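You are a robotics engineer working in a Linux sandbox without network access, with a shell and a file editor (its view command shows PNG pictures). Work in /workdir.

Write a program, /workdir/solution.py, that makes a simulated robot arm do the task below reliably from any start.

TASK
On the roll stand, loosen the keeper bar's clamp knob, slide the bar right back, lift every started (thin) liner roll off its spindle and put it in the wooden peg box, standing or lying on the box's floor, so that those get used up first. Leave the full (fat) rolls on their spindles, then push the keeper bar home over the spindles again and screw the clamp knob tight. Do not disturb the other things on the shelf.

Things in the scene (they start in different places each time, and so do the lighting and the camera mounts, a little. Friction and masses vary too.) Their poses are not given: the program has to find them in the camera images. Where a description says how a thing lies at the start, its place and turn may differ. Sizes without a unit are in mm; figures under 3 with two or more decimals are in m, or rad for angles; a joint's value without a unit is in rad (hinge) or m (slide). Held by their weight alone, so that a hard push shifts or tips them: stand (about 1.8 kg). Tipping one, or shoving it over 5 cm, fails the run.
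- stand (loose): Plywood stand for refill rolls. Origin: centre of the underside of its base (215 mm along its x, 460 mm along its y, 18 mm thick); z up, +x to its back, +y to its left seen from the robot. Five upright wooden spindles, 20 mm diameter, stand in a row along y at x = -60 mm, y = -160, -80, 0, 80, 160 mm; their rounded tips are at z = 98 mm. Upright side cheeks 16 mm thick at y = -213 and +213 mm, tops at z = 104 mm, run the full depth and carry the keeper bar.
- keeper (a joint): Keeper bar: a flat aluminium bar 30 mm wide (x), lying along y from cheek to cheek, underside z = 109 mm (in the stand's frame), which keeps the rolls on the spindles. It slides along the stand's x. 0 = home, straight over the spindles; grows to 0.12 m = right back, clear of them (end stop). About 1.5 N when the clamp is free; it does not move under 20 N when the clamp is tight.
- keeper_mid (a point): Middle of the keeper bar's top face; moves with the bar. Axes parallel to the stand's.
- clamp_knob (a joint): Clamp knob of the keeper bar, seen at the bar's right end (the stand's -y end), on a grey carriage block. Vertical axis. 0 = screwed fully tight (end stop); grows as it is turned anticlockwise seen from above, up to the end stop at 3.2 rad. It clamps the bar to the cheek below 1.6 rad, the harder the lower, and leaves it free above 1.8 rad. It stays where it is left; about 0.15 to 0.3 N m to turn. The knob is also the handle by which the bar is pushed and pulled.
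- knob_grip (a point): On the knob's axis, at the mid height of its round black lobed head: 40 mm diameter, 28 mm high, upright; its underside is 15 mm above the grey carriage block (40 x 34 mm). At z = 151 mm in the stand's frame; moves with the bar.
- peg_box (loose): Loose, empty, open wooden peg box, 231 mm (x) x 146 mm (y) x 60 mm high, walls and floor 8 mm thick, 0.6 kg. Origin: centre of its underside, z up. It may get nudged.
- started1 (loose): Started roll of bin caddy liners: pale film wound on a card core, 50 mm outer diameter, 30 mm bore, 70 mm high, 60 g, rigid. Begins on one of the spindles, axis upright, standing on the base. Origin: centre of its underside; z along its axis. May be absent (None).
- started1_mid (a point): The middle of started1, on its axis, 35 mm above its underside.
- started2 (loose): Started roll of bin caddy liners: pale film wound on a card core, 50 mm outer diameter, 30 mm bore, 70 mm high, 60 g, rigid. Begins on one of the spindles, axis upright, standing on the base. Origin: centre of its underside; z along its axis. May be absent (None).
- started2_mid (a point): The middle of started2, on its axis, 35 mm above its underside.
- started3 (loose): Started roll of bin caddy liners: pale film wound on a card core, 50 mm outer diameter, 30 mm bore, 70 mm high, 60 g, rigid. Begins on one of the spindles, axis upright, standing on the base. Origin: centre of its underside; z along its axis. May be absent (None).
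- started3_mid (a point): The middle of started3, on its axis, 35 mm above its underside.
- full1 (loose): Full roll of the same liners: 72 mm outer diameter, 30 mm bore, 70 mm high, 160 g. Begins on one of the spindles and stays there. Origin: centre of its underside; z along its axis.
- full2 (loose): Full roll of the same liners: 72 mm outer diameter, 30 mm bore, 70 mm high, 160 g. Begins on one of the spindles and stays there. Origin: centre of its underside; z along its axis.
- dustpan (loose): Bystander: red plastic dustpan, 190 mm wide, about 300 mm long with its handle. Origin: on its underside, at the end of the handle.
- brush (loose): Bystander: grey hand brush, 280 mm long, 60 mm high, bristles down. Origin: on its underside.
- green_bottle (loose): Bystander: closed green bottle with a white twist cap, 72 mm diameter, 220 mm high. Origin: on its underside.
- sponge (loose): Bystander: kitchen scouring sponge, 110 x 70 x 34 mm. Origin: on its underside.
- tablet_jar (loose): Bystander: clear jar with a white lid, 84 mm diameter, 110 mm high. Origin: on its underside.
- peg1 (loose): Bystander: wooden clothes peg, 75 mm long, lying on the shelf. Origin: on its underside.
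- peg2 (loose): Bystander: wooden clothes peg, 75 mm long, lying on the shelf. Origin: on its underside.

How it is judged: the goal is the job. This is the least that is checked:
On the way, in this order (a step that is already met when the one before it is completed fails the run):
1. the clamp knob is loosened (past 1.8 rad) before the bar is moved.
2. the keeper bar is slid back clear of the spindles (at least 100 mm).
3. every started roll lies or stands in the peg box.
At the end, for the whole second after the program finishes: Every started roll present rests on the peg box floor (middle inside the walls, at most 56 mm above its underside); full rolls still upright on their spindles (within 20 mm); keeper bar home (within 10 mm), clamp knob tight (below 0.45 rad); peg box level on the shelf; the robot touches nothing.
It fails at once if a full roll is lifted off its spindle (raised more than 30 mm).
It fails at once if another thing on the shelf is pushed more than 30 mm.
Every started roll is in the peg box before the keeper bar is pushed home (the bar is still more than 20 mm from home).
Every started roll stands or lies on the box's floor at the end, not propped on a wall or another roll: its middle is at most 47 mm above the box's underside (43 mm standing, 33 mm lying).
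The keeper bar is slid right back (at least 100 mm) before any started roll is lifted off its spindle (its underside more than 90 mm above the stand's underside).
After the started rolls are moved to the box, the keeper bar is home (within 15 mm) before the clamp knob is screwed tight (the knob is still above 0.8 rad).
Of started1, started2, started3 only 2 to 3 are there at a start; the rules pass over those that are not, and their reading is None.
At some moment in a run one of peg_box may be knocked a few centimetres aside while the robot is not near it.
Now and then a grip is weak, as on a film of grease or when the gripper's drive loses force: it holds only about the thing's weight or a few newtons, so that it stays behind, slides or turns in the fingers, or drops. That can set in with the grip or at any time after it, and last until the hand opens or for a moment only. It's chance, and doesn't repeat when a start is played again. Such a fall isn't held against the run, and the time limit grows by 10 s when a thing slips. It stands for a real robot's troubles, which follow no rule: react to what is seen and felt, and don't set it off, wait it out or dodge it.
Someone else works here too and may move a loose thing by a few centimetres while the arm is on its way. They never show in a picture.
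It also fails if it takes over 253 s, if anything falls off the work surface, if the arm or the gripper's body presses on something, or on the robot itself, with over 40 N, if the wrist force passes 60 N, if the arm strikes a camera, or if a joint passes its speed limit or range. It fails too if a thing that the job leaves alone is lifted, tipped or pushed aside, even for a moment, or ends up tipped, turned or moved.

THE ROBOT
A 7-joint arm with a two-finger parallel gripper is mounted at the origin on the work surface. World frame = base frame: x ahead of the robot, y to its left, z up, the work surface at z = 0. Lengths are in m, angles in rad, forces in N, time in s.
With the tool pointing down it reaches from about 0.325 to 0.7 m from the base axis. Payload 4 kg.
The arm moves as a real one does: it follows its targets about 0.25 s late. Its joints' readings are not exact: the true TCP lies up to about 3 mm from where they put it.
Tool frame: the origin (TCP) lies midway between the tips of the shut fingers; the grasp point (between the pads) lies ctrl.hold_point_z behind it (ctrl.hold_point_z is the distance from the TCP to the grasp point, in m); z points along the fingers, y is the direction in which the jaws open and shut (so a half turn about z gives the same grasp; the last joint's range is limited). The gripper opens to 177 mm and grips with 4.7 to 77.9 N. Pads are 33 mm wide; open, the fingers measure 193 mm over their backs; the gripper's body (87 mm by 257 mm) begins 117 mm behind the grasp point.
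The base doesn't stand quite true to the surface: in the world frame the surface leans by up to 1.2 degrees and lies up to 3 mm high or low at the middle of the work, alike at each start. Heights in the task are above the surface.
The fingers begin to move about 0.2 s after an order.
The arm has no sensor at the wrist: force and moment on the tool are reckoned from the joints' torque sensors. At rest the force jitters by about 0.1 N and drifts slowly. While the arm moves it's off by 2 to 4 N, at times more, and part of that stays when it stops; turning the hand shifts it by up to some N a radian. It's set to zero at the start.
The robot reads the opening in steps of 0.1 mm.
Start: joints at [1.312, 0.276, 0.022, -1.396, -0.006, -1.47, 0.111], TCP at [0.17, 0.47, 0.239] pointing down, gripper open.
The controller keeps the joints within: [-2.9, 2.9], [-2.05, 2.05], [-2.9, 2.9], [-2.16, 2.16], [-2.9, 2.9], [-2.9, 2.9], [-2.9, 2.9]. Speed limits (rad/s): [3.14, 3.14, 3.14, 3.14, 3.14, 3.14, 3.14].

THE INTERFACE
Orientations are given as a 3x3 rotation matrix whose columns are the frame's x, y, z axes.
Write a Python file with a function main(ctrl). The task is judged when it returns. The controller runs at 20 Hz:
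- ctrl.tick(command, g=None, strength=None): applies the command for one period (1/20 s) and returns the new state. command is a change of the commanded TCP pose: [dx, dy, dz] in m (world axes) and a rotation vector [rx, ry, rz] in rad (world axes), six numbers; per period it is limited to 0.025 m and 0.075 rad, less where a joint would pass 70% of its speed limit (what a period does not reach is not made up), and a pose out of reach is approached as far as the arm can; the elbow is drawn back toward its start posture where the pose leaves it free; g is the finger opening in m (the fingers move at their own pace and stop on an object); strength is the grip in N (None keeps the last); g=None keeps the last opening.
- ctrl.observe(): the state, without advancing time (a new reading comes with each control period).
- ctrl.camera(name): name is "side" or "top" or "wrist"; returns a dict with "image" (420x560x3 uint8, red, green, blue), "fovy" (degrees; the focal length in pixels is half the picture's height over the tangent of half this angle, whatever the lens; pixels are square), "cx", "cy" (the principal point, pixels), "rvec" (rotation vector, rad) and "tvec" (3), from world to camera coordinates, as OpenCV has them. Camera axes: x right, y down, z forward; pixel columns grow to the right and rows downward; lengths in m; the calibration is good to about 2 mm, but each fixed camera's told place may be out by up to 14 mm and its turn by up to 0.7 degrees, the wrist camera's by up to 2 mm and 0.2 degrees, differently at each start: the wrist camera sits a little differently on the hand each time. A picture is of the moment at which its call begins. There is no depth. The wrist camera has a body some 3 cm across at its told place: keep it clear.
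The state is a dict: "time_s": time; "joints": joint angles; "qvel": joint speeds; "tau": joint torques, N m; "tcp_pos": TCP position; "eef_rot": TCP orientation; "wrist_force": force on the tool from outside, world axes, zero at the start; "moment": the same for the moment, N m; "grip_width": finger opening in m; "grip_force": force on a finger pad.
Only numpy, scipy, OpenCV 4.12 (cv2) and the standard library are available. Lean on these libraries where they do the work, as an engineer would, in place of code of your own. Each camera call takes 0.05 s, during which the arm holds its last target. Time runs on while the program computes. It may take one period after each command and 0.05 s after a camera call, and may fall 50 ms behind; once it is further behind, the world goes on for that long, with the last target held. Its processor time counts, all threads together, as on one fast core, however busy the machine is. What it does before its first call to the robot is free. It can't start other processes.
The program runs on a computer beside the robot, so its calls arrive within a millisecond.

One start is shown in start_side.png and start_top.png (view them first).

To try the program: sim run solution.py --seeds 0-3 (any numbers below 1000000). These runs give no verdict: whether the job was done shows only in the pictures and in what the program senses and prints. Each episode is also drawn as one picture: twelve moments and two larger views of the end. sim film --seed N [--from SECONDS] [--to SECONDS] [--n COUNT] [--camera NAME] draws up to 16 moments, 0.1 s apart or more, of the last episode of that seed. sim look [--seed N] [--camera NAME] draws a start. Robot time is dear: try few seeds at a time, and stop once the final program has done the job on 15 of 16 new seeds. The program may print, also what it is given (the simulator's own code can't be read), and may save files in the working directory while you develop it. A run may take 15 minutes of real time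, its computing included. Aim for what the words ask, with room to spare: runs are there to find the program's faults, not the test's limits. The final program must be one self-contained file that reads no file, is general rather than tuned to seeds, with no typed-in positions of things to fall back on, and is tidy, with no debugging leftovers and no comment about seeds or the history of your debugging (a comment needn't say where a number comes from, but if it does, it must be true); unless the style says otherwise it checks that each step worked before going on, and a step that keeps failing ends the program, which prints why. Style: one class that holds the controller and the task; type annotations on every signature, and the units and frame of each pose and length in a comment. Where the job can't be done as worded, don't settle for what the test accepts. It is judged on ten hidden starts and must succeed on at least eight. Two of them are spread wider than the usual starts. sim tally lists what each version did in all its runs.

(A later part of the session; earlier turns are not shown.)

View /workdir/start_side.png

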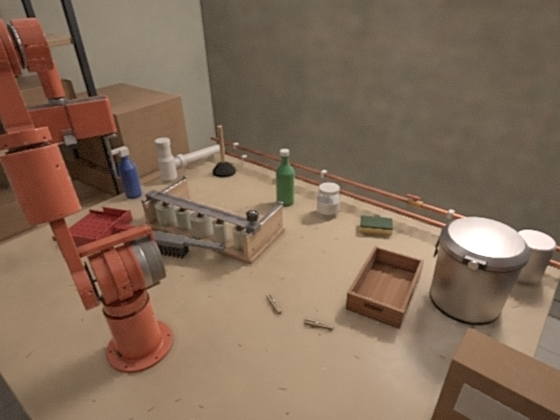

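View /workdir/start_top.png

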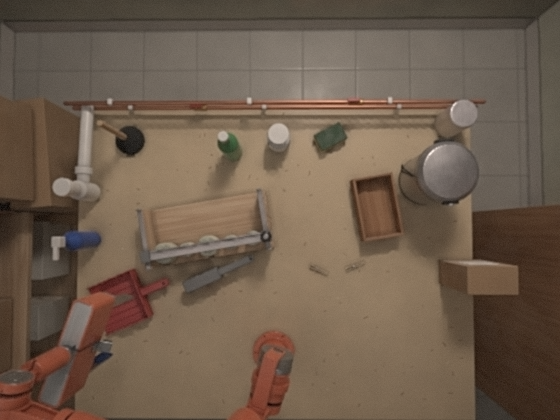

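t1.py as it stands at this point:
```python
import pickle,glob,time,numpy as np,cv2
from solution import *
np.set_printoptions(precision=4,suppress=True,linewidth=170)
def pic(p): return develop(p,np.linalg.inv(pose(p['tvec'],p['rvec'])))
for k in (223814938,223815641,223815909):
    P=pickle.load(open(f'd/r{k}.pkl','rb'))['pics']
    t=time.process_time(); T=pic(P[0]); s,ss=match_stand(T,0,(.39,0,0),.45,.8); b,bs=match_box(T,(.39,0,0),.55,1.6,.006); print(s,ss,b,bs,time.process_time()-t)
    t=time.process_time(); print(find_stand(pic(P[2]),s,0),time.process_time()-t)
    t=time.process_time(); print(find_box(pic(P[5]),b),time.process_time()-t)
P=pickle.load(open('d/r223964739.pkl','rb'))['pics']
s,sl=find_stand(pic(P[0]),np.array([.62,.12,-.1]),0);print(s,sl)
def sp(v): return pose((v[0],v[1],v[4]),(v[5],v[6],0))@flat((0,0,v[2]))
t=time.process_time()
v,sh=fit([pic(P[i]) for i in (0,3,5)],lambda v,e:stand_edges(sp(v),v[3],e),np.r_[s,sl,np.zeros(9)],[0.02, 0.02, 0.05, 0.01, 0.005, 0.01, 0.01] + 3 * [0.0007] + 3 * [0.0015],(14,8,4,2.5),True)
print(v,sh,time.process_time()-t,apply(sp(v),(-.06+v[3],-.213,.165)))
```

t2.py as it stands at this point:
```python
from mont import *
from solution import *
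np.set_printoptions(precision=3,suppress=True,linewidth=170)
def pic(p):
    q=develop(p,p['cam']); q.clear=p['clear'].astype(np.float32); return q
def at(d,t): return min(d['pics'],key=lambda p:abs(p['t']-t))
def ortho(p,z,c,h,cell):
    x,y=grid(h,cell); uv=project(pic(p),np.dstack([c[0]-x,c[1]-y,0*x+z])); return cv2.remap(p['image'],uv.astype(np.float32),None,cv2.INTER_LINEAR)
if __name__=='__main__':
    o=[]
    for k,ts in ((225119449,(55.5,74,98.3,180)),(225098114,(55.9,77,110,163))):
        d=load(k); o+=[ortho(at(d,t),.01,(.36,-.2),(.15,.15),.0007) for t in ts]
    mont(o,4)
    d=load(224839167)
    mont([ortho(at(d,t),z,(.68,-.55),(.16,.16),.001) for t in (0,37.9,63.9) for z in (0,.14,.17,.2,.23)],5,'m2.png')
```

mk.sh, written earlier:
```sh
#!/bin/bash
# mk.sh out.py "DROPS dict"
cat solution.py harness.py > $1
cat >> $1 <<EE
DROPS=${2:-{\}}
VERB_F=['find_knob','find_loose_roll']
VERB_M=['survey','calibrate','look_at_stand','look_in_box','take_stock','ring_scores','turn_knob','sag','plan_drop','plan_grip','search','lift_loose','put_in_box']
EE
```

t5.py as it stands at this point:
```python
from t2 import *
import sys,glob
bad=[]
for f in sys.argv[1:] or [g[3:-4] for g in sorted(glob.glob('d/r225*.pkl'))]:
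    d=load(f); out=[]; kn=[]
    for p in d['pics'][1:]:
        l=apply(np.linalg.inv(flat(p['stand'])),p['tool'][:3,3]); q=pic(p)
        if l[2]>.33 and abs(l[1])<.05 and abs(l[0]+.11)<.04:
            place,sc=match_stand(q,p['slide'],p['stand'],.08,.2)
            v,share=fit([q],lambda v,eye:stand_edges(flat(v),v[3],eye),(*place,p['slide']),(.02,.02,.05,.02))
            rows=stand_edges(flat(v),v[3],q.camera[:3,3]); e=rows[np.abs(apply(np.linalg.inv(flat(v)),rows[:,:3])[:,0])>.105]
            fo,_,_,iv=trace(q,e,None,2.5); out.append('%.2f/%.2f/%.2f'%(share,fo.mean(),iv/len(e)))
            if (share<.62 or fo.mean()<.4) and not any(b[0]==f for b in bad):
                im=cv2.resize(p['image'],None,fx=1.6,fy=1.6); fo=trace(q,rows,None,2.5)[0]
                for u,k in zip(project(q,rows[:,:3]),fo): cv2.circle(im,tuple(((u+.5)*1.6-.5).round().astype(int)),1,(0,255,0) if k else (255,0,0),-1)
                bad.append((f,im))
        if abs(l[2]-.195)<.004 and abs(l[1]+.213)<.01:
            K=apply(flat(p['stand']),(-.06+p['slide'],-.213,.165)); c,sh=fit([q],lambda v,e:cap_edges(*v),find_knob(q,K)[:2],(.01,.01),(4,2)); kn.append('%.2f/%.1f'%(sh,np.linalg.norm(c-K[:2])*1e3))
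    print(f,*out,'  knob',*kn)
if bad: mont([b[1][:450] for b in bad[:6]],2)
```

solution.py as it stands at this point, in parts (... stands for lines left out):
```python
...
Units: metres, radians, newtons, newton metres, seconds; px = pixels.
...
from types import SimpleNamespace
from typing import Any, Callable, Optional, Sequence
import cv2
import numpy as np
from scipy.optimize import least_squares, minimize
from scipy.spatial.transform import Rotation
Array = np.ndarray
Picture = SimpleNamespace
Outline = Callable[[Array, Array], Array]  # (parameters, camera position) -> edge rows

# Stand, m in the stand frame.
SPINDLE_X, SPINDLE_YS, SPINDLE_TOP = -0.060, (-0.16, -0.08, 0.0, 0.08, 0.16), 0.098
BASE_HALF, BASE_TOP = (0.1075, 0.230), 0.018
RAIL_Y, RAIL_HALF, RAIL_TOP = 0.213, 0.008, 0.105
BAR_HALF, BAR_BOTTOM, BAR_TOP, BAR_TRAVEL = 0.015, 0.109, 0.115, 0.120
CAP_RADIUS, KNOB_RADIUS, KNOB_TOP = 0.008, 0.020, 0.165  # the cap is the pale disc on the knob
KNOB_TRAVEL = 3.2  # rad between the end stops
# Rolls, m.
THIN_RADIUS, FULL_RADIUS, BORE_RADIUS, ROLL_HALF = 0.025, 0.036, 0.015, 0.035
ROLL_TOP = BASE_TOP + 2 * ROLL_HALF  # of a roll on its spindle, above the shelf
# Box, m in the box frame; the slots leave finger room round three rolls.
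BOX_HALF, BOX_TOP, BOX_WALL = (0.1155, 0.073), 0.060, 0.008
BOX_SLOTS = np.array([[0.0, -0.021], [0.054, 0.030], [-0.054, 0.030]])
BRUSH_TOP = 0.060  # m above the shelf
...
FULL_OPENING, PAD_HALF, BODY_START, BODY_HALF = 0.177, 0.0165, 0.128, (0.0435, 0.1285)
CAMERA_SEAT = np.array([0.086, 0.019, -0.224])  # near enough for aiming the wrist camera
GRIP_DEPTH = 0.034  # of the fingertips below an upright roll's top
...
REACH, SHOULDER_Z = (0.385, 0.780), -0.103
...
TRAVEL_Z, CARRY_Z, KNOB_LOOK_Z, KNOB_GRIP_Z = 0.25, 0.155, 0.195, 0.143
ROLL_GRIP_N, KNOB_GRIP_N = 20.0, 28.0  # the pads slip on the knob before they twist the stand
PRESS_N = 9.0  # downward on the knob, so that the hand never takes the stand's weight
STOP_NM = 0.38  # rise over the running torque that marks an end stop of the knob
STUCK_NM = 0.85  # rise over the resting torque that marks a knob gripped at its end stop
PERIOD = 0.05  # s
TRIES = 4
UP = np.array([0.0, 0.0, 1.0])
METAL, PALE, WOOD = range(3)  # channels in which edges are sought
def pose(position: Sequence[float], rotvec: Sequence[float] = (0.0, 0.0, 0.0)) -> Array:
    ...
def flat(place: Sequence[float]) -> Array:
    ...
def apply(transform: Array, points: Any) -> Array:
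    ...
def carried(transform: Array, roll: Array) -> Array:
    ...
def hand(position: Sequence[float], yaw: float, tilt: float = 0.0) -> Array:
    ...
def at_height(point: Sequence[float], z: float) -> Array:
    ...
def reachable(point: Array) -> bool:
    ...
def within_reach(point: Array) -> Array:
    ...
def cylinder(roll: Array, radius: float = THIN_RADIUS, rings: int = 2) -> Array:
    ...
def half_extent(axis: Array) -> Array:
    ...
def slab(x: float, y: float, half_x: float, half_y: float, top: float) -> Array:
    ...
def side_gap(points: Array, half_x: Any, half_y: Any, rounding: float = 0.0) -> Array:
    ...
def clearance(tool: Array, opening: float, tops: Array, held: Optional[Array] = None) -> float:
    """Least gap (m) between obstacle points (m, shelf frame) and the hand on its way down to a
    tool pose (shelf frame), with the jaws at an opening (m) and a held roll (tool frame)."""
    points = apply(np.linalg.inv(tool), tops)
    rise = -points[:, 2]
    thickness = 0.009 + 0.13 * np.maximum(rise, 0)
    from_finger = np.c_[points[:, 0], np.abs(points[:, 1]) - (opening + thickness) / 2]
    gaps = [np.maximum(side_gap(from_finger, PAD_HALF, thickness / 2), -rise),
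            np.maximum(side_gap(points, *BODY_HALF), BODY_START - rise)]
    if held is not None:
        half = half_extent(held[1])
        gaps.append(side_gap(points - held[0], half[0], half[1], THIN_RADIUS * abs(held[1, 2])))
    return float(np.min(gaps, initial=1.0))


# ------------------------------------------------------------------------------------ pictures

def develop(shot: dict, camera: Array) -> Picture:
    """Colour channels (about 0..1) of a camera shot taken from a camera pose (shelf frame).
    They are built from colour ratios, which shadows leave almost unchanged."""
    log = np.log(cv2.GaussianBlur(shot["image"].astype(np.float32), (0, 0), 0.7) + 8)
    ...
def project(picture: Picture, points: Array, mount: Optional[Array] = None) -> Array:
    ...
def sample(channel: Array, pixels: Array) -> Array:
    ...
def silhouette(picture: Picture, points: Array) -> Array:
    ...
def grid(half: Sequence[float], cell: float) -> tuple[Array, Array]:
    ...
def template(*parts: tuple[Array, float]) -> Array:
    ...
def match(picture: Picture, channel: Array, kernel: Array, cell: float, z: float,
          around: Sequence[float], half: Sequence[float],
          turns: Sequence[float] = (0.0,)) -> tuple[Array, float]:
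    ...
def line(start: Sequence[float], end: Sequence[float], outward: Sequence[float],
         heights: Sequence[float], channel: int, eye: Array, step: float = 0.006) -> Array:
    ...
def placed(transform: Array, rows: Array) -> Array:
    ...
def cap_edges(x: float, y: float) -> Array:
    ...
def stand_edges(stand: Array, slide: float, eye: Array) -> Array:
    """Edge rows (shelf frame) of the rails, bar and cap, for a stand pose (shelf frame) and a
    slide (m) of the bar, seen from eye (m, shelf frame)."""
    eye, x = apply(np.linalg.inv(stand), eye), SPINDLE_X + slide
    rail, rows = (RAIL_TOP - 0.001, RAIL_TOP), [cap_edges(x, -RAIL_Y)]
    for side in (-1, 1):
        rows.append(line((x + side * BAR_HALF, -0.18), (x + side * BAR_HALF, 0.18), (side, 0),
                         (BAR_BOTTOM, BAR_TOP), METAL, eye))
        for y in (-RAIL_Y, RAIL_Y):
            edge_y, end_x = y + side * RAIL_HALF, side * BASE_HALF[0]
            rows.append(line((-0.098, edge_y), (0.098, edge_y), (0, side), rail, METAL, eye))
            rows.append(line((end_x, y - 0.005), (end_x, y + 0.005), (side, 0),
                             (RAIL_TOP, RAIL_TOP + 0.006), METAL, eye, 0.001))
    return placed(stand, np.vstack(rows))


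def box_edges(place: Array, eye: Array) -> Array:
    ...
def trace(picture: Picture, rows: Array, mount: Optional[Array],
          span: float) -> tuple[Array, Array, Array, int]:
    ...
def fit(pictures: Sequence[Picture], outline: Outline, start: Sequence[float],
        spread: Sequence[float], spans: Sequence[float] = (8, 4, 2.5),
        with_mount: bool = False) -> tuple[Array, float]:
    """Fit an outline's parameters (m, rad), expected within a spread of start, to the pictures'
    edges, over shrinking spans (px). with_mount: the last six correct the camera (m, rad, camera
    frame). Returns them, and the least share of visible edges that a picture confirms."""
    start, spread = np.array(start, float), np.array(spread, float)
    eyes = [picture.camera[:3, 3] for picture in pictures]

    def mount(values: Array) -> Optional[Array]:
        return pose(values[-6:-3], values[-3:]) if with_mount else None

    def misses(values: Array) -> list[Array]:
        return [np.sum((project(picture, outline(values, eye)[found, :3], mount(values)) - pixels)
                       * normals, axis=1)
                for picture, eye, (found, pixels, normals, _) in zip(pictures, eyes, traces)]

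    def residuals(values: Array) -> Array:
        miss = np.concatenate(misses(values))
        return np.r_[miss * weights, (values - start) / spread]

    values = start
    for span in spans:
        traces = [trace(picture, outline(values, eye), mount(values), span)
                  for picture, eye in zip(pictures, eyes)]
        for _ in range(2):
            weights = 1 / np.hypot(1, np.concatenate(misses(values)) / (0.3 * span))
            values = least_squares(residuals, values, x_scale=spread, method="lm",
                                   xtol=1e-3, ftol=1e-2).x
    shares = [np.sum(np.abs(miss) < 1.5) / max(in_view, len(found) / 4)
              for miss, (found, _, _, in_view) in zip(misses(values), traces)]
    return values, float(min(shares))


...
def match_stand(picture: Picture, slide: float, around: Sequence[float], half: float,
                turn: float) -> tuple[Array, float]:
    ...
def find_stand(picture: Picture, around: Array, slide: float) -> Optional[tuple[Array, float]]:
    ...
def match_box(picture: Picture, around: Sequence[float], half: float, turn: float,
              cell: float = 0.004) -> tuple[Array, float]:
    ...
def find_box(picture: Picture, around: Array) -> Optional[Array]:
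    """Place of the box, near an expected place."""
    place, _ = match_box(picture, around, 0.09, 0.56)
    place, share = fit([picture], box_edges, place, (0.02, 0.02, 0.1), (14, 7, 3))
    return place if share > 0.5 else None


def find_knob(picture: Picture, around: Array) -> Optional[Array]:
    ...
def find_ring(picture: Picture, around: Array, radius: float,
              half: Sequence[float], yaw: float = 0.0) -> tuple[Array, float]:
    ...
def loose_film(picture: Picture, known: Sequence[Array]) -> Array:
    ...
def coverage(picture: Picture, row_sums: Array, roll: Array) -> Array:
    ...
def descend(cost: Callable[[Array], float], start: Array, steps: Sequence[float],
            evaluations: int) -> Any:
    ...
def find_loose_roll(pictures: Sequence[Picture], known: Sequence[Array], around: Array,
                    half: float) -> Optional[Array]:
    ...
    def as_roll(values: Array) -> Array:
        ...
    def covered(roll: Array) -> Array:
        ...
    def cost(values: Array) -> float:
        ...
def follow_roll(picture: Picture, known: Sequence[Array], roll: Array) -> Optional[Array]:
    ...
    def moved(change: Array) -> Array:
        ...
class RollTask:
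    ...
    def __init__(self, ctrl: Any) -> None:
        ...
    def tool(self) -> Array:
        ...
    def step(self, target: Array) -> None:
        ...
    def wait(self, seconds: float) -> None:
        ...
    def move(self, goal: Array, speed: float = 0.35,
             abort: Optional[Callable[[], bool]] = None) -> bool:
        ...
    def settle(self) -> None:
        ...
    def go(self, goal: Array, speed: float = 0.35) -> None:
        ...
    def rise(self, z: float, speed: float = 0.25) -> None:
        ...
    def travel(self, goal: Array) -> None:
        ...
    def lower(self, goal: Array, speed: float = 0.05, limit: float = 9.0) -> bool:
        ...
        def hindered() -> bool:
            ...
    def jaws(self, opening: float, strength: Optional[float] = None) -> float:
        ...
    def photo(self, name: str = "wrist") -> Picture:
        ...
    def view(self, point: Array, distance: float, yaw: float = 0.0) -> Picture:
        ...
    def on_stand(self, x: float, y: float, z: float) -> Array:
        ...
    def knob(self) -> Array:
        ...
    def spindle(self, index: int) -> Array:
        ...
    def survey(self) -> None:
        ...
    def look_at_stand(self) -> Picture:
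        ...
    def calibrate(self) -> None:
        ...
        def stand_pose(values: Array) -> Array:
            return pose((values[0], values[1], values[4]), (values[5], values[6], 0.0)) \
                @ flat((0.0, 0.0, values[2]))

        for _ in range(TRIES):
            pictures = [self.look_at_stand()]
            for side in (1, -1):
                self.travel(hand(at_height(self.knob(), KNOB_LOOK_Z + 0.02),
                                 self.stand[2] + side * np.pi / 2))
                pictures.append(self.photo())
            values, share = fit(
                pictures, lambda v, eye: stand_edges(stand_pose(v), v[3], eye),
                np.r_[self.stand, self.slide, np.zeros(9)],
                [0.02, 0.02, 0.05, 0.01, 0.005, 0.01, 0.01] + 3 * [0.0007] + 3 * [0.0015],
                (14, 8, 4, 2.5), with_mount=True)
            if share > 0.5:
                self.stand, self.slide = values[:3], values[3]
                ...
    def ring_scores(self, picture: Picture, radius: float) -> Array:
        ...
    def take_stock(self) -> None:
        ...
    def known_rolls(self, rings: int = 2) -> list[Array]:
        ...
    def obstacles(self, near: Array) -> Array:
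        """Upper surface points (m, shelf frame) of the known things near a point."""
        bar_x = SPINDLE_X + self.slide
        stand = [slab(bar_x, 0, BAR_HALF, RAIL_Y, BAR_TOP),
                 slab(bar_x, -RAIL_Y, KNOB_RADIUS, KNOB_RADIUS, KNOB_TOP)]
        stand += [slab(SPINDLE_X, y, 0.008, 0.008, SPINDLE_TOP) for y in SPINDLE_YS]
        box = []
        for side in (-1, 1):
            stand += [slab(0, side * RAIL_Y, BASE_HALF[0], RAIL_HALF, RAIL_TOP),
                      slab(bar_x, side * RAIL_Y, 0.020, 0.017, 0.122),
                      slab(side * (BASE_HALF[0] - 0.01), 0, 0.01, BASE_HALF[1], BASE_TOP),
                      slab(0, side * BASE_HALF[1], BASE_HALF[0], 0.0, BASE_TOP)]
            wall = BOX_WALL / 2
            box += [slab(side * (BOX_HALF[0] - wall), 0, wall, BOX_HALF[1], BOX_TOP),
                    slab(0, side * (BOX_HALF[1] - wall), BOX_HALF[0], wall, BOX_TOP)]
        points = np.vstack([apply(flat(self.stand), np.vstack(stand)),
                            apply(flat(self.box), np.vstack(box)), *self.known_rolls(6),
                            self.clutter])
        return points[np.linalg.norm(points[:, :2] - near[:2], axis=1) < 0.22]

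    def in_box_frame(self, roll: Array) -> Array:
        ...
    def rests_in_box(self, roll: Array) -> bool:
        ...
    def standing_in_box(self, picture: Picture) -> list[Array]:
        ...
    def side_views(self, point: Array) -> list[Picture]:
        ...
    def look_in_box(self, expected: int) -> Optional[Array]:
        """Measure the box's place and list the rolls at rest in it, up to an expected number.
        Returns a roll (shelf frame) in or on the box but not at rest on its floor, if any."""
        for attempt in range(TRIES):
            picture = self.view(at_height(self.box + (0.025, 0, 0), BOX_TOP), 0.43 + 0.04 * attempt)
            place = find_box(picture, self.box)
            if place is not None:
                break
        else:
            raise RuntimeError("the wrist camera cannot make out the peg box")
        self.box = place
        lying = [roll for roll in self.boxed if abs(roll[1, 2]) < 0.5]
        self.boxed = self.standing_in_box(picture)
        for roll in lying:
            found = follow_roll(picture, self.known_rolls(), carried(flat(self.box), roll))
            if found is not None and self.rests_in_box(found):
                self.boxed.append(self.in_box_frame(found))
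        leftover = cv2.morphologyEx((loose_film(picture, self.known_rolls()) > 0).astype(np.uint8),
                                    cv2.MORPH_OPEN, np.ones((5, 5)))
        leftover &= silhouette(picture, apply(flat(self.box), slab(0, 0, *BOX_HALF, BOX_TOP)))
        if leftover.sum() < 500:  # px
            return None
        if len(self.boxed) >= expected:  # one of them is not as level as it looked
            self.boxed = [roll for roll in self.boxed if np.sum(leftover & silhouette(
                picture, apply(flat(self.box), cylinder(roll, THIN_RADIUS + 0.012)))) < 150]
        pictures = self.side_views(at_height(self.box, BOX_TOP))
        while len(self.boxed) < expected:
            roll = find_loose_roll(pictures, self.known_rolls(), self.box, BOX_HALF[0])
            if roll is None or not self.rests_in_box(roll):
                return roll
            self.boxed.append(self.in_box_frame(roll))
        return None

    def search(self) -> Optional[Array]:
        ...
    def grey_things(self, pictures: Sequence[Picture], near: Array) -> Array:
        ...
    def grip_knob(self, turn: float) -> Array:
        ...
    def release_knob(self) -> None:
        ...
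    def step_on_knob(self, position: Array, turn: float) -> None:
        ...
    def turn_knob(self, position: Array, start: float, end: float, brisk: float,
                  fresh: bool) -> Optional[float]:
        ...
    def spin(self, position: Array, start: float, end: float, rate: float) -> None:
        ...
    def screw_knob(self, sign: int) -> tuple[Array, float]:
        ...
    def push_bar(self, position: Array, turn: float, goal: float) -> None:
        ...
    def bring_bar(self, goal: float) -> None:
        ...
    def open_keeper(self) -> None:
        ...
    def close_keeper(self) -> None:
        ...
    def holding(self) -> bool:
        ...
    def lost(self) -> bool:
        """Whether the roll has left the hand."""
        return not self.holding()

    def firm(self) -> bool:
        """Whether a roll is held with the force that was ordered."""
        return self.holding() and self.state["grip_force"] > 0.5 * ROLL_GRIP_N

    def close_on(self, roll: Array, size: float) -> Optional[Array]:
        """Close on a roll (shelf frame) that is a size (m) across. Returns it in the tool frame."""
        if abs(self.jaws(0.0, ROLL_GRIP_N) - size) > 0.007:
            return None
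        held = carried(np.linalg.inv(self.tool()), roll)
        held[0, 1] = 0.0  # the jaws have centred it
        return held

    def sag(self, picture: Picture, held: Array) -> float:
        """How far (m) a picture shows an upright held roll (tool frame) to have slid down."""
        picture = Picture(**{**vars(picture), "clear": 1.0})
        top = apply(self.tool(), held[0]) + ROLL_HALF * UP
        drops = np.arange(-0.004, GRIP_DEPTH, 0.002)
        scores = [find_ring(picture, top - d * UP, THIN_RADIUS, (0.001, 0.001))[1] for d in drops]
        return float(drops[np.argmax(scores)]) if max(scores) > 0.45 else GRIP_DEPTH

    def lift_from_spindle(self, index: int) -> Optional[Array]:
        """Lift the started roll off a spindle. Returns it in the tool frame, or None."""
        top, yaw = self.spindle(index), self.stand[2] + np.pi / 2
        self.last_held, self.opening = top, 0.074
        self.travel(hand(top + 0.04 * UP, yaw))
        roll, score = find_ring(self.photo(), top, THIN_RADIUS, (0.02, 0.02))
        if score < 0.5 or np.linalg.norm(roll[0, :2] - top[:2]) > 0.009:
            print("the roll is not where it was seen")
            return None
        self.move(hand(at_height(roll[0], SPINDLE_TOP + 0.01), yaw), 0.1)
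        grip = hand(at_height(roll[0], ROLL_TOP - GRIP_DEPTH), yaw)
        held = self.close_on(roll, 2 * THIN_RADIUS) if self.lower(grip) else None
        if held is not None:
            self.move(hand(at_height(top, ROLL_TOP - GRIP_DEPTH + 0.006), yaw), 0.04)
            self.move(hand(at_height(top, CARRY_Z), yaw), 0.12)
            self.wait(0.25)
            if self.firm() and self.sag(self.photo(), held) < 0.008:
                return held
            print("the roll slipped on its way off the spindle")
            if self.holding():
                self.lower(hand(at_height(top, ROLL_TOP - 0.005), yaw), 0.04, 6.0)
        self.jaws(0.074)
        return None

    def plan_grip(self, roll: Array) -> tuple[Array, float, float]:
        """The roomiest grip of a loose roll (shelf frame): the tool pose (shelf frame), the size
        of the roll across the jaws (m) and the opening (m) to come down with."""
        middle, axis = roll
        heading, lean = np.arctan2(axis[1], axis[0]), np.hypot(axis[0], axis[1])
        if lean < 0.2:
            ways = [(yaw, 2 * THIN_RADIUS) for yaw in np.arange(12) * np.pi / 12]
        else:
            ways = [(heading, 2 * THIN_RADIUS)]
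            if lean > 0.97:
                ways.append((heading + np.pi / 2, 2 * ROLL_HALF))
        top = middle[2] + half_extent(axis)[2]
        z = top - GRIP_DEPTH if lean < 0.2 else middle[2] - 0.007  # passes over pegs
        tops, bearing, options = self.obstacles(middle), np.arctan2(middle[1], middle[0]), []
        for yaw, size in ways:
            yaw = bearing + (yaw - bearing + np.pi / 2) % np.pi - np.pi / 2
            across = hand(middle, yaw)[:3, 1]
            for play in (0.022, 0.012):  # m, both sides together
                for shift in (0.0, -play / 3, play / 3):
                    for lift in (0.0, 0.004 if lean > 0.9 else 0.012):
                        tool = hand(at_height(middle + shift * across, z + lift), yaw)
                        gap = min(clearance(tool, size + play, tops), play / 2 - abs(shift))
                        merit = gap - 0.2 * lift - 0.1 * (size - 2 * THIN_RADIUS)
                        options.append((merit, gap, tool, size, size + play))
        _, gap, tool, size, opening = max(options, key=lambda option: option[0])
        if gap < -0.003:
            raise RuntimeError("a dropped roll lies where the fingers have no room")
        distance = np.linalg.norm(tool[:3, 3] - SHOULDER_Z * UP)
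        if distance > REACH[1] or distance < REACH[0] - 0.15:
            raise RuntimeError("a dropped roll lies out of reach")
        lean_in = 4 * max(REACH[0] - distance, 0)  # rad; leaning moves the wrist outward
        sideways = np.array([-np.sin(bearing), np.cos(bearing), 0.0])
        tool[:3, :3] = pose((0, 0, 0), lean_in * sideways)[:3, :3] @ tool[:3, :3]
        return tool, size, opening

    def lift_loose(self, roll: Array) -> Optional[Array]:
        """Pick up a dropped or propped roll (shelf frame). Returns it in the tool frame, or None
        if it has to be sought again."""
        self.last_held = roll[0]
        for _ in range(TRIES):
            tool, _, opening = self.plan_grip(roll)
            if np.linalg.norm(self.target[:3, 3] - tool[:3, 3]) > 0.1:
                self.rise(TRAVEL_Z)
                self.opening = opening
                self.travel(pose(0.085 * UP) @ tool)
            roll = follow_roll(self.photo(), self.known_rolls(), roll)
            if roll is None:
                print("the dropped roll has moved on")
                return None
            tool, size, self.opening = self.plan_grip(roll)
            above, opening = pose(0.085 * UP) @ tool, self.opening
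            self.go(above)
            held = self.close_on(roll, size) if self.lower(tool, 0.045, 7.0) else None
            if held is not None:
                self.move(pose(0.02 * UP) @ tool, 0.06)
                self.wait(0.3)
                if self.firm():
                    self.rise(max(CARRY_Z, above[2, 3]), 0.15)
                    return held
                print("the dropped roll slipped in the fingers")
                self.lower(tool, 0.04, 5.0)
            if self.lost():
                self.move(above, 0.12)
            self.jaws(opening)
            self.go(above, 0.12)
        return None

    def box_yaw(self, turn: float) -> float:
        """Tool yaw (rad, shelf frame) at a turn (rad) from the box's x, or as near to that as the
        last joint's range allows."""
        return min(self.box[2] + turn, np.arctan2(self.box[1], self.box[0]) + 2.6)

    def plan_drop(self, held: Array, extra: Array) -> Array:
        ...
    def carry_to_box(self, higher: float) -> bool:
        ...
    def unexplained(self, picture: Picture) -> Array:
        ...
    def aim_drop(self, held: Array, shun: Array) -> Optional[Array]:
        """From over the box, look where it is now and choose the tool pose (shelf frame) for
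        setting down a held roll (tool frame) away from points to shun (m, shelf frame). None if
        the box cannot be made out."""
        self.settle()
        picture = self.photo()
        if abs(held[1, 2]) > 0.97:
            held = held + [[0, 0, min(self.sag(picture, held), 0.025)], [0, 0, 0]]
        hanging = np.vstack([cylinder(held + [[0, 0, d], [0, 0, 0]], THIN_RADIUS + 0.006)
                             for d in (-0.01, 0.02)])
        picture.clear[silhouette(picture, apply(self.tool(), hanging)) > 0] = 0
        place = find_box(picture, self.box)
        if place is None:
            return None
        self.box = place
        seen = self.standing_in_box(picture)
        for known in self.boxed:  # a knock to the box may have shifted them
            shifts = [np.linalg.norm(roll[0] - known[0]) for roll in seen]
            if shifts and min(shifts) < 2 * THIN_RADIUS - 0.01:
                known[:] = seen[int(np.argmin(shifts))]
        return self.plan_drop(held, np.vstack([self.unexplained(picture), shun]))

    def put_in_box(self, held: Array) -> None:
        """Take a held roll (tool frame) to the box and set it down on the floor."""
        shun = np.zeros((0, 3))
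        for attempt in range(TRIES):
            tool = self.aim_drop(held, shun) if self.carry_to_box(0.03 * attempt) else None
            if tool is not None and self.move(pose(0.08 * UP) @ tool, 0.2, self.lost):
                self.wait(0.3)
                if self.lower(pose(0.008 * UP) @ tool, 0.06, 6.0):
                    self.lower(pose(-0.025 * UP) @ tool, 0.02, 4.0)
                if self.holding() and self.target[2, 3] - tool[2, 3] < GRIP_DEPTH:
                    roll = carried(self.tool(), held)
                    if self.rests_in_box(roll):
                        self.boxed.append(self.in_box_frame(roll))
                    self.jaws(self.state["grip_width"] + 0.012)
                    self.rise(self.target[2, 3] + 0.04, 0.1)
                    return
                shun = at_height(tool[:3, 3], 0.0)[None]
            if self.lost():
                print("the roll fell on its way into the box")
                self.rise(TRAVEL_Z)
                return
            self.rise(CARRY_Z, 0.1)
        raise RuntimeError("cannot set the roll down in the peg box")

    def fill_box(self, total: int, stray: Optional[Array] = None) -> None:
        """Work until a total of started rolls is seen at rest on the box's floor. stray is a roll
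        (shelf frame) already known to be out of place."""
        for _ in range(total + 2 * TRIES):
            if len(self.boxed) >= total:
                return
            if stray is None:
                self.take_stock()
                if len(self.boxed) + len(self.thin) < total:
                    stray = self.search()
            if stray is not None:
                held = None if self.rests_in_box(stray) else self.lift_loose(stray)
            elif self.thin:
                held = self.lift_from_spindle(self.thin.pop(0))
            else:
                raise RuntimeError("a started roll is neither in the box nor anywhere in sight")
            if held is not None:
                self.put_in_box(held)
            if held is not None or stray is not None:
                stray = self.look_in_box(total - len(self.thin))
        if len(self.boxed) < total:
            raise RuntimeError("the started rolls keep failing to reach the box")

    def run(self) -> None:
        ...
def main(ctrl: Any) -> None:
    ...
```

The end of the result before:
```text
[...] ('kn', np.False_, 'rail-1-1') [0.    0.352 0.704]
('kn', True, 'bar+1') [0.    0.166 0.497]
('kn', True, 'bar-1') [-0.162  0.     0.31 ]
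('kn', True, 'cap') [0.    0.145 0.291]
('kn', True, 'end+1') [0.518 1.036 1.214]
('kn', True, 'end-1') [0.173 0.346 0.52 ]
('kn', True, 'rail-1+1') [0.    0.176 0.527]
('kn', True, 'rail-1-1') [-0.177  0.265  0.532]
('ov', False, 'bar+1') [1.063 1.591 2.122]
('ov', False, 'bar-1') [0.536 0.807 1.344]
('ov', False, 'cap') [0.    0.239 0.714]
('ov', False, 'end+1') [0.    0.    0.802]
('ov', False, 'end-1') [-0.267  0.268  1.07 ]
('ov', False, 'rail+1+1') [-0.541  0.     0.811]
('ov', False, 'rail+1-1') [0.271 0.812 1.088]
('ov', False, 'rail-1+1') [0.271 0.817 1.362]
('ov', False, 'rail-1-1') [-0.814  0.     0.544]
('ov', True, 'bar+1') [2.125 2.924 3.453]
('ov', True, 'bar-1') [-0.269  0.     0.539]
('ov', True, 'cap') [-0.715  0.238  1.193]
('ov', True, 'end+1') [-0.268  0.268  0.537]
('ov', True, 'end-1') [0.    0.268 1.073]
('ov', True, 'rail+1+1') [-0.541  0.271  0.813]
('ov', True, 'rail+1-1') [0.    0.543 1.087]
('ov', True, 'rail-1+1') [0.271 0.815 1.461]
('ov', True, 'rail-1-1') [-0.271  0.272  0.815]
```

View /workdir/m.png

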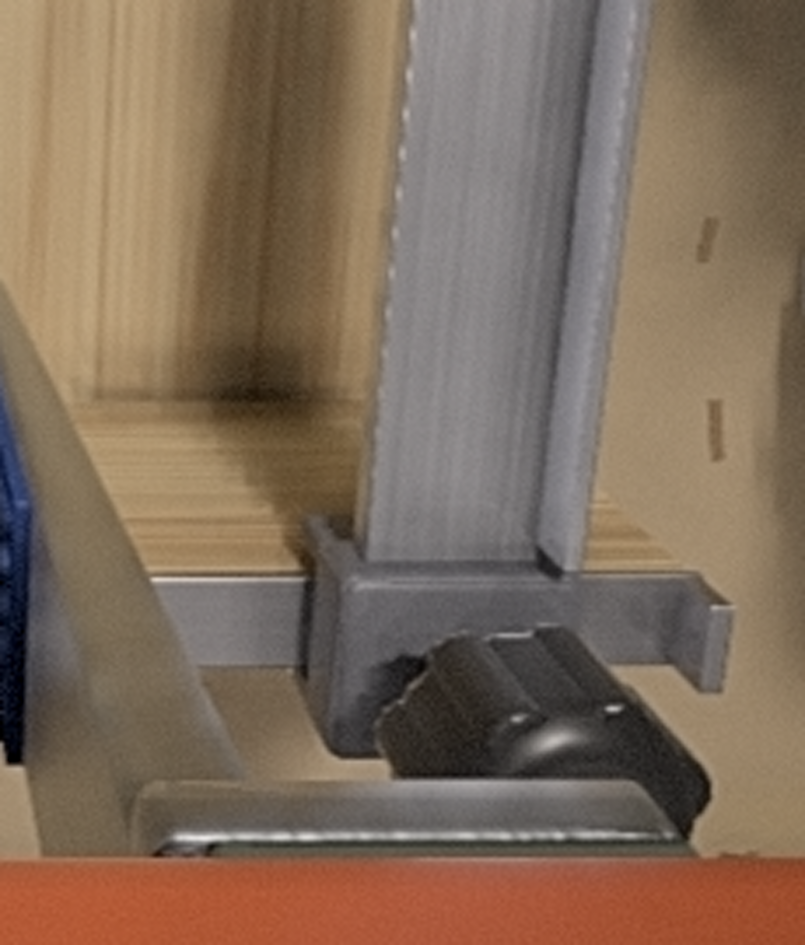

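```bash
cd /workdir; python3 - <<'E'
s=open('solution.py').read()
def rep(a,b):
    global s
    assert s.count(a)==1,a
    s=s.replace(a,b)
def sub(a,b,new):
    global s
    i=s.index(a); j=s.index(b,i); s=s[:i]+new+s[j:]
rep("BAR_HALF, BAR_BOTTOM, BAR_TOP, BAR_TRAVEL = 0.015, 0.109, 0.115, 0.120","BAR_HALF, BAR_BOTTOM, BAR_TOP, BAR_TRAVEL = 0.015, 0.109, 0.114, 0.120\nLIP_TOP = 0.123  # of the lip along the bar's back edge, and of its carriage blocks")
rep("(BAR_BOTTOM, BAR_TOP), METAL","(BAR_BOTTOM, LIP_TOP if side > 0 else BAR_TOP), METAL")
rep("slab(bar_x, 0, BAR_HALF, RAIL_Y, BAR_TOP)","slab(bar_x, 0, BAR_HALF, RAIL_Y, LIP_TOP)")
rep("0.020, 0.017, 0.122)","0.020, 0.017, LIP_TOP)")
rep("np.abs(miss) < 1.5","np.abs(miss) < 2.0")
rep("            if share > 0.5:\n                self.stand, self.slide = values[:3]","            if share > 0.58:\n                self.stand, self.slide = values[:3]")
rep("match_box(picture, around, 0.09, 0.56)","match_box(picture, around, 0.14, 0.56)")
sub("    def firm(","    def close_on(","")
sub("    def lift_from_spindle(","    def plan_grip(",'''    def lift_from_spindle(self, index: int) -> Optional[Array]:
        """Lift the started roll off a spindle. Returns it in the tool frame, or None if the stand
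        has to be looked at again."""
        top, yaw = self.spindle(index), self.stand[2] + np.pi / 2
        above, opening = hand(top + 0.04 * UP, yaw), 2 * THIN_RADIUS + 0.024
        self.last_held, self.opening = top, opening
        self.travel(above)
        for _ in range(TRIES):
            roll, score = find_ring(self.photo(), top, THIN_RADIUS, (0.02, 0.02))
            if score < 0.5 or np.linalg.norm(roll[0, :2] - top[:2]) > 0.009:
                print("the roll is not where it was seen")
                return None
            self.move(hand(at_height(roll[0], SPINDLE_TOP + 0.01), yaw), 0.1)
            grip = hand(at_height(roll[0], ROLL_TOP - GRIP_DEPTH), yaw)
            held = self.close_on(roll, 2 * THIN_RADIUS) if self.lower(grip) else None
            if held is not None:
                self.move(hand(at_height(top, grip[2, 3] + 0.006), yaw), 0.04)
                self.move(hand(at_height(top, CARRY_Z), yaw), 0.12)
                self.wait(0.25)
                if self.holding() and self.sag(self.photo(), held) < 0.013:
                    return held
                print("the roll slipped on its way off the spindle")
                if self.holding():
                    self.lower(hand(at_height(top, ROLL_TOP - 0.015), yaw), 0.05, 6.0)
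            self.jaws(opening)
            self.go(above, 0.12)
        return None

''')
sub("            if held is not None:\n                self.move(pose(0.02 * UP)","    def box_yaw(",'''            if held is not None:
                self.move(above, 0.1)
                self.wait(0.25)
                if self.holding():
                    self.rise(CARRY_Z)
                    return held
                print("the dropped roll slipped out of the fingers")
            self.jaws(opening)
            self.go(above, 0.12)
        return None

''')
rep("pose(-0.025 * UP)","pose(-0.014 * UP)")
rep('''        self.box = place
        seen = self.standing_in_box(picture)
        for known in self.boxed:  # a knock to the box may have shifted them
            shifts = [np.linalg.norm(roll[0] - known[0]) for roll in seen]
            if shifts and min(shifts) < 2 * THIN_RADIUS - 0.01:
                known[:] = seen[int(np.argmin(shifts))]
''','''        self.box, shift = place, np.linalg.norm(place[:2] - self.box[:2])
        if shift > 0.045:  # too little of it is in view from here
            return None
        seen = self.standing_in_box(picture)
        self.boxed = seen + [roll for roll in self.boxed  # those that the held roll hides
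                             if all(np.linalg.norm(roll[0] - other[0]) > 0.04 for other in seen)]
''')
rep('''None if
        the box cannot be made out."""''','''None if
        the box needs another look."""''')
rep('''        lying = [roll for roll in self.boxed if abs(roll[1, 2]) < 0.5]
        self.boxed = self.standing_in_box(picture)
        for roll in lying:
''','''        before, self.boxed = self.boxed, self.standing_in_box(picture)
        for roll in (roll for roll in before if abs(roll[1, 2]) < 0.5):
''')
rep('''            if roll is None or not self.rests_in_box(roll):
                return roll
            self.boxed.append(self.in_box_frame(roll))
        return None
''','''            if roll is None:
                break
            found = self.in_box_frame(roll)
            if not self.rests_in_box(roll):
                self.boxed += [under for under in before  # hidden by the roll on top of it
                               if np.linalg.norm(under[0, :2] - found[0, :2]) < 0.04
                               and found[0, 2] - under[0, 2] > 0.04
                               and all(np.linalg.norm(under[0] - r[0]) > 0.04 for r in self.boxed)]
                return roll
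            self.boxed.append(found)
        return None
''')
rep('''            if len(self.boxed) >= total:
                return
''','''            if stray is None and len(self.boxed) >= total:
                return
''')
rep("        if len(self.boxed) < total:\n            raise","        if stray is not None or len(self.boxed) < total:\n            raise")
open('solution.py','w').write(s)
E
python3 t5.py | cut -c1-140; python3 t1.py | tail -1
cat > t7.py <<'E'
from t2 import *
import glob
def sp(v): return pose((v[0],v[1],v[4]),(v[5],v[6],0))@flat((0,0,v[2]))
for f in [g[3:-4] for g in sorted(glob.glob('d/r225*.pkl'))]:
    P=load(f)['pics']; Q=[pic(p) for p in P[1:4]]; s,sl=find_stand(Q[0],P[1]['stand'],0); o=[]
    for d in ((0,0),(.015,0),(0,.015),(0,-.03)):
        Q=[pic(p) for p in P[1:4]]; Q[2].camera=pose((*d,0))@Q[2].camera
        v,sh=fit(Q,lambda v,e:stand_edges(sp(v),v[3],e),np.r_[s,sl,np.zeros(9)],[0.02, 0.02, 0.05, 0.01, 0.005, 0.01, 0.01] + 3 * [0.0007] + 3 * [0.0015],(14,8,4,2.5),True); o.append(round(sh,2))
        if len(o)==1: v0=v
    print(f,o,v0[3:7]*1e3)
E
python3 t7.py
```

```text
225098114 0.88/0.70/0.72 0.90/0.70/0.72 0.91/0.68/0.72 0.91/0.72/0.72 0.91/0.68/0.72 0.88/0.68/0.75 0.90/0.75/0.75 0.85/0.68/0.70 0.92/0.72/
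225119449 0.79/0.78/0.78 0.92/0.65/0.65 0.92/0.72/0.72 0.92/0.75/0.75 0.92/0.75/0.75 0.92/0.72/0.72 0.92/0.75/0.75 0.92/0.75/0.75 0.93/0.72/
225148052 0.88/0.60/0.60 0.92/0.72/0.72 0.92/0.75/0.75 0.86/0.75/0.75 0.88/0.75/0.75 0.92/0.75/0.75 0.92/0.75/0.75 0.92/0.75/0.75 0.91/0.72/
225182197 0.90/1.00/1.00 0.90/0.75/0.75 0.91/0.75/0.75 0.92/0.75/0.75 0.92/0.75/0.75 0.91/0.75/0.75 0.91/0.75/0.75 0.91/0.75/0.75 0.91/0.75/
225646653 0.87/0.75/1.00 0.92/0.97/0.97 0.93/1.00/1.00 0.93/1.00/1.00 0.91/1.00/1.00 0.93/1.00/1.00 0.91/1.00/1.00 0.92/1.00/1.00 0.93/1.00/
225649456 0.89/1.00/1.00 0.91/1.00/1.00 0.92/1.00/1.00 0.92/1.00/1.00 0.92/1.00/1.00 0.92/1.00/1.00 0.92/1.00/1.00 0.93/1.00/1.00   knob 1.0
225673780 0.88/1.00/1.00 0.89/1.00/1.00 0.88/1.00/1.00 0.90/1.00/1.00 0.92/1.00/1.00 0.92/1.00/1.00 0.91/1.00/1.00 0.92/1.00/1.00 0.92/1.00/
225674353 0.86/0.75/0.78 0.92/0.97/0.97 0.92/1.00/1.00 0.92/1.00/1.00 0.89/0.97/0.97 0.92/1.00/1.00 0.88/0.97/0.97 0.93/1.00/1.00 0.92/0.97/
[ 0.631   0.1187 -0.1172  0.0003  0.     -0.0147 -0.0042 -0.0014  0.0008  0.0002  0.0028  0.0014 -0.0056] 0.810126582278481 0.400090729 [ 0.5461 -0.0834  0.1676]
225098114 [0.84, 0.33, 0.24, 0.22] [  0.723  -1.555 -14.511  -2.869]
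225119449 [0.91, 0.33, 0.28, 0.2] [  0.327  -2.89  -17.162  -3.503]
225148052 [0.91, 0.33, 0.3, 0.15] [  0.104  -1.379 -13.917  -1.374]
225182197 [0.9, 0.31, 0.18, 0.1] [  0.657  -2.181 -18.124  -6.982]
225646653 [0.91, 0.34, 0.31, 0.16] [ -0.059   0.069 -19.334  -0.948]
225649456 [0.9, 0.33, 0.31, 0.2] [  0.094  -2.426 -16.685  -2.8  ]
225673780 [0.77, 0.33, 0.28, 0.2] [  0.091  -1.856 -13.344   0.979]
225674353 [0.89, 0.31, 0.29, 0.2] [ -0.389  -1.924 -19.576  -2.421]
```

```bash
cd /workdir; ./mk.sh dev.py "{0:2.25,2:wall(0.055)}";  ./mk.sh dev2.py "{1:2.1,2:wall(0.0)}"; sim run dev.py --seeds 25-26 & sim run dev2.py --seeds 32-33 > o2.txt; wait; cat o2.txt
```

```text
seed 25: ran (149.28 s, 2.03 s of it while the program computed)
  peaks (forces smoothed over 0.04 s; joint_speed as a share of its limit): {'wrist_N': 18.19, 'joint_speed': 0.62}
  printed:
       0.0 survey -> None ([0.59  0.096 0.   ], [ 0.5635 -0.3974  0.16  ])
      12.7 calibrate -> None ([ 0.6055  0.0955 -0.0085], [-0.0007 -0.0164  0.9999  0.0021], [0.0001 0.0009 0.001 ])
      14.4 find_knob -> [ 0.5439 -0.117   0.165 ] 
      23.7 turn_knob -> 1.5862 
      26.0 turn_knob -> 1.6168 
      34.6 take_stock -> None ((0, 1), (3, 4))
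      35.1 take_stock -> None ((0, 1), (3, 4))
      43.0 sag -> 0.0040 
    ** test drop at 43.55 [0.4947 0.1794 0.1562]
    the roll fell on its way into the box
      45.0 put_in_box -> None 
      48.0 look_in_box -> None ([ 0.5745 -0.406   0.0993], ())
      51.2 take_stock -> None ((0, 1), (4))
      59.2 find_loose_roll -> [ 0.4618  0.1773  0.0398 -0.0944  0.0465  0.9944] 
      59.2 search -> [ 0.4618  0.1773  0.0398 -0.0944  0.0465  0.9944] 
      59.2 plan_grip -> ([0.4618 0.1773 0.0433], 0.0500, 0.0720) 
      62.3 follow_roll -> [ 0.4605  0.1773  0.0398 -0.0481  0.0936  0.9944] 
      62.3 plan_grip -> ([0.4605 0.1773 0.0433], 0.0500, 0.0720) 
      67.2 lift_loose -> [-0.0002  0.      0.0041 -0.0479 -0.0925 -0.9946] 
      73.3 sag -> 0.0040 
      73.3 plan_drop -> [ 0.5776 -0.4275  0.0535] 
      78.2 put_in_box -> None 
      82.2 look_in_box -> None ([ 0.5747 -0.4061  0.1003], ([-0.001 -0.022  0.043  0.     0.     1.   ]))
      85.5 take_stock -> None ((0, 1), (4))
      93.4 sag -> 0.0040 
    ** test drop at 97.0167 [ 0.5169 -0.2862  0.1752]
      98.9 sag -> 0.0340 
      98.9 plan_drop -> [ 0.626  -0.3715  0.0694] 
    the roll fell on its way into the box
      99.5 put_in_box -> None 
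     107.9 find_loose_roll -> [ 0.5103 -0.3921  0.0261 -0.8357 -0.5488 -0.0218] 
     107.9 look_in_box -> None ([ 0.5745 -0.4061  0.1002], ([ 0.    -0.026  0.043  0.     0.     1.   ], [-0.0626  0.0203  0.0261 -0.8864 -0.4624 -0.0218]))
     116.6 find_knob -> [ 0.6641 -0.1172  0.165 ] 
     129.4 find_knob -> [ 0.5454 -0.1179  0.165 ] 
     137.6 turn_knob -> -1.4891 
     139.9 turn_knob -> -1.5168 
     147.9 follow_roll -> [ 0.5094 -0.3921  0.0261 -0.8268 -0.562  -0.0218] 
     147.9 look_in_box -> None ([ 0.5746 -0.406   0.1005], ([ 0.    -0.026  0.043  0.     0.     1.   ], [-0.0635  0.0204  0.0261 -0.8791 -0.4762 -0.0218]))
    done: 2 started rolls are in the box, the bar is home and clamped
    saved 225981490
seed 26: ran (148.92 s, 1.77 s of it while the program computed)
  peaks (forces smoothed over 0.04 s; joint_speed as a share of its limit): {'wrist_N': 18.8, 'joint_speed': 0.7}; upsets: ['peg_box knocked at 15.1 s']
  printed:
       0.0 survey -> None ([0.4544 0.1978 0.08  ], [ 0.4218 -0.2487 -0.24  ])
      12.7 calibrate -> None ([0.4694 0.1893 0.0995], [ 0.0051 -0.0156  0.9999 -0.0017], [-0.0002  0.0002  0.001 ])
      14.5 find_knob -> [ 0.4314 -0.0283  0.165 ] 
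      23.6 turn_knob -> 1.5246 
      25.9 turn_knob -> 1.5526 
      36.1 take_stock -> None ((1, 2), (0, 3))
      37.6 take_stock -> None ((1, 2), (0, 3))
      45.4 sag -> 0.0040 
    ** test drop at 45.975 [0.3849 0.0231 0.1565]
    the roll fell on its way into the box
      47.5 put_in_box -> None 
      50.6 look_in_box -> None ([ 0.4879 -0.2857 -0.2651], ())
      53.7 take_stock -> None ((1, 2), (3))
      62.1 find_loose_roll -> [ 0.3481 -0.0477  0.0321  0.2339  0.9722 -0.0031] 
      62.1 search -> [ 0.3481 -0.0477  0.0321  0.2339  0.9722 -0.0031] 
      62.1 plan_grip -> ([ 0.3481 -0.0477  0.0291], 0.0700, 0.0920) 
      65.0 follow_roll -> [ 0.348  -0.0483  0.0321  0.2095  0.9778 -0.0031] 
      65.0 plan_grip -> ([ 0.348  -0.0483  0.0291], 0.0700, 0.0920) 
      70.1 lift_loose -> [-0.0002  0.     -0.003   0.001  -1.      0.0004] 
      74.8 plan_drop -> [ 0.4819 -0.3057  0.0301] 
      79.3 put_in_box -> None 
      83.1 follow_roll -> [ 0.4828 -0.3049  0.0387 -0.9633  0.2684 -0.0004] 
      83.1 look_in_box -> None ([ 0.4874 -0.2854 -0.2679], ([ 0.0006 -0.02    0.0387 -1.      0.0039 -0.0004]))
      86.3 take_stock -> None ((1, 2), (3))
      94.2 sag -> 0.0020 
      99.3 sag -> 0.0020 
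      99.3 plan_drop -> [ 0.4432 -0.2395  0.0459] 
     104.5 put_in_box -> None 
     108.3 follow_roll -> [ 0.4815 -0.3043  0.0387 -0.9624  0.2717 -0.0004] 
     108.3 look_in_box -> None ([ 0.4875 -0.2854 -0.2683], ([-0.055  0.033  0.043  0.     0.     1.   ], [-0.0008 -0.0198  0.0387 -1.      0.0069 -0.0004]))
     114.1 find_knob -> [ 0.5515 -0.0158  0.165 ] 
     128.3 find_knob -> [ 0.4322 -0.0292  0.165 ] 
     137.2 turn_knob -> -1.4758 
     139.7 turn_knob -> -1.5146 
     147.6 follow_roll -> [ 0.4815 -0.3041  0.0387 -0.9616  0.2744 -0.0004] 
     147.6 look_in_box -> None ([ 0.4875 -0.2853 -0.2676], ([-0.055  0.033  0.043  0.     0.     1.   ], [-0.0008 -0.0197  0.0387 -0.9999  0.0103 -0.0004]))
    done: 2 started rolls are in the box, the bar is home and clamped
    saved 225986459
seed 25 drawn, picture: /workdir/pics/film_19_25.png
seed 26 drawn, picture: /workdir/pics/film_19_26.png
2 run
seed 32: ran (149.51 s, 1.76 s of it while the program computed)
  peaks (forces smoothed over 0.04 s; joint_speed as a share of its limit): {'wrist_N': 18.45, 'joint_speed': 0.67}; upsets: ['peg_box knocked at 22.6 s']
  printed:
       0.0 survey -> None ([0.55  0.204 0.   ], [ 0.5125 -0.248   0.24  ])
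      12.5 calibrate -> None ([ 0.5514  0.1783 -0.0253], [ 0.003  -0.0127  0.9999 -0.0006], [-0.0003  0.0014  0.0015])
      14.3 find_knob -> [ 0.4861 -0.0331  0.165 ] 
      23.6 turn_knob -> 1.5859 
      26.0 turn_knob -> 1.6135 
      36.2 take_stock -> None ((0, 2), (1, 3))
      36.7 take_stock -> None ((0, 2), (1, 3))
      43.8 sag -> 0.0020 
      48.1 sag -> 0.0020 
      48.1 plan_drop -> [ 0.5019 -0.245   0.0462] 
      53.1 put_in_box -> None 
      57.3 look_in_box -> None ([ 0.4973 -0.2254  0.2485], ([-0.001 -0.018  0.043  0.     0.     1.   ]))
      60.3 take_stock -> None ((0, 2), (3))
      68.2 sag -> 0.0020 
    ** test drop at 68.6 [0.4776 0.2623 0.1535]
    the roll fell on its way into the box
      70.1 put_in_box -> None 
      73.1 look_in_box -> None ([ 0.4972 -0.2253  0.2479], ([-0.001 -0.018  0.043  0.     0.     1.   ]))
      76.1 take_stock -> None ((0, 2), ())
      84.4 find_loose_roll -> [ 0.4253  0.2527  0.0433 -0.9248  0.3164 -0.2111] 
      84.4 search -> [ 0.4253  0.2527  0.0433 -0.9248  0.3164 -0.2111] 
      84.4 plan_grip -> ([0.4253 0.2527 0.0363], 0.0500, 0.0720) 
      87.5 follow_roll -> [ 0.4297  0.2508  0.0433 -0.9256  0.3142 -0.2111] 
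      87.5 plan_grip -> ([0.4297 0.2508 0.0363], 0.0500, 0.0720) 
      92.9 lift_loose -> [ 0.0001  0.     -0.0069 -0.9774 -0.001   0.2114] 
    ** test drop at 97.0917 [ 0.4572 -0.1633  0.1733]
      98.7 plan_drop -> [ 0.4328 -0.2409  0.033 ] 
    the roll fell on its way into the box
      99.4 put_in_box -> None 
     108.4 find_loose_roll -> [ 0.5569 -0.1788  0.0306 -0.8556 -0.492  -0.1609] 
     108.4 look_in_box -> None ([ 0.4971 -0.2249  0.248 ], ([-0.007 -0.028  0.043  0.     0.     1.   ], [ 0.0692  0.03    0.0306 -0.9502 -0.267  -0.1609]))
     115.4 find_knob -> [ 0.6073 -0.0352  0.165 ] 
     129.9 find_knob -> [ 0.4877 -0.0335  0.165 ] 
     138.0 turn_knob -> -1.4880 
     140.4 turn_knob -> -1.5122 
     148.1 follow_roll -> [ 0.5566 -0.1784  0.0306 -0.8934 -0.4194 -0.1609] 
     148.1 look_in_box -> None ([ 0.497  -0.2247  0.2501], ([-0.007 -0.028  0.043  0.     0.     1.   ], [ 0.0692  0.0301  0.0306 -0.9694 -0.1852 -0.1609]))
    done: 2 started rolls are in the box, the bar is home and clamped
    saved 226006518
seed 33: ran (152.72 s, 1.62 s of it while the program computed)
  peaks (forces smoothed over 0.04 s; joint_speed as a share of its limit): {'wrist_N': 18.27, 'joint_speed': 0.69}; upsets: ['peg_box knocked at 10.2 s', 'peg_box was moved 18 mm at 48.9 s']
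  printed:
       0.0 survey -> None ([ 0.4971  0.1759 -0.04  ], [ 0.4735 -0.3113 -0.16  ])
      12.7 calibrate -> None ([ 0.4987  0.1724 -0.0476], [ 0.0025 -0.0167  0.9999 -0.0006], [-0.0011  0.0029  0.0017])
      14.5 find_knob -> [ 0.4289 -0.0375  0.165 ] 
      23.5 turn_knob -> 1.4942 
      25.9 turn_knob -> 1.5214 
      36.1 take_stock -> None ((0, 2), (3, 4))
      37.6 take_stock -> None ((0, 2), (3, 4))
      45.4 sag -> 0.0020 
      50.6 sag -> 0.0020 
      52.5 sag -> 0.0020 
      52.5 plan_drop -> [ 0.5381 -0.342   0.0461] 
      57.6 put_in_box -> None 
      61.5 look_in_box -> None ([ 0.5409 -0.321  -0.1304], ([-0.001 -0.02   0.043  0.     0.     1.   ]))
      64.7 take_stock -> None ((0, 2), (4))
      72.6 sag -> 0.0020 
    ** test drop at 72.95 [0.4359 0.3383 0.1509]
    the roll fell on its way into the box
      74.5 put_in_box -> None 
      77.8 look_in_box -> None ([ 0.5407 -0.3209 -0.1308], ([-0.001 -0.02   0.043  0.     0.     1.   ]))
      81.1 take_stock -> None ((0, 2), ())
      89.0 find_loose_roll -> [0.3286 0.3797 0.0317 0.9356 0.3448 0.0762] 
      89.0 search -> [0.3286 0.3797 0.0317 0.9356 0.3448 0.0762] 
      89.0 plan_grip -> ([0.3286 0.3797 0.0247], 0.0700, 0.0820) 
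      92.7 follow_roll -> [0.3282 0.3803 0.0317 0.9374 0.3399 0.0762] 
      92.7 plan_grip -> ([0.3282 0.3803 0.0247], 0.0700, 0.0820) 
      97.5 lift_loose -> [ 0.0001  0.     -0.0069 -0.0002  0.9971 -0.0764] 
     103.4 plan_drop -> [ 0.6062 -0.3298  0.0287] 
     109.1 put_in_box -> None 
     111.8 follow_roll -> [ 0.6057 -0.3306  0.0359 -0.151  -0.9856  0.0765] 
     111.8 look_in_box -> None ([ 0.5408 -0.3211 -0.1305], ([-0.001 -0.02   0.043  0.     0.     1.   ], [ 0.0656 -0.001   0.0359 -0.0215 -0.9968  0.0765]))
     117.8 find_knob -> [ 0.5498 -0.0422  0.165 ] 
     132.0 find_knob -> [ 0.4297 -0.0381  0.165 ] 
     141.0 turn_knob -> -1.4902 
     143.4 turn_knob -> -1.5157 
     151.3 follow_roll -> [ 0.6052 -0.3317  0.0359 -0.1619 -0.9838  0.0765] 
     151.3 look_in_box -> None ([ 0.5408 -0.3209 -0.1303], ([-0.001 -0.02   0.043  0.     0.     1.   ], [ 0.0653 -0.0023  0.0359 -0.0327 -0.9965  0.0765]))
    done: 2 started rolls are in the box, the bar is home and clamped
    saved 225992991
seed 32 drawn, picture: /workdir/pics/film_17_32.png
seed 33 drawn, picture: /workdir/pics/film_17_33.png
2 run
```

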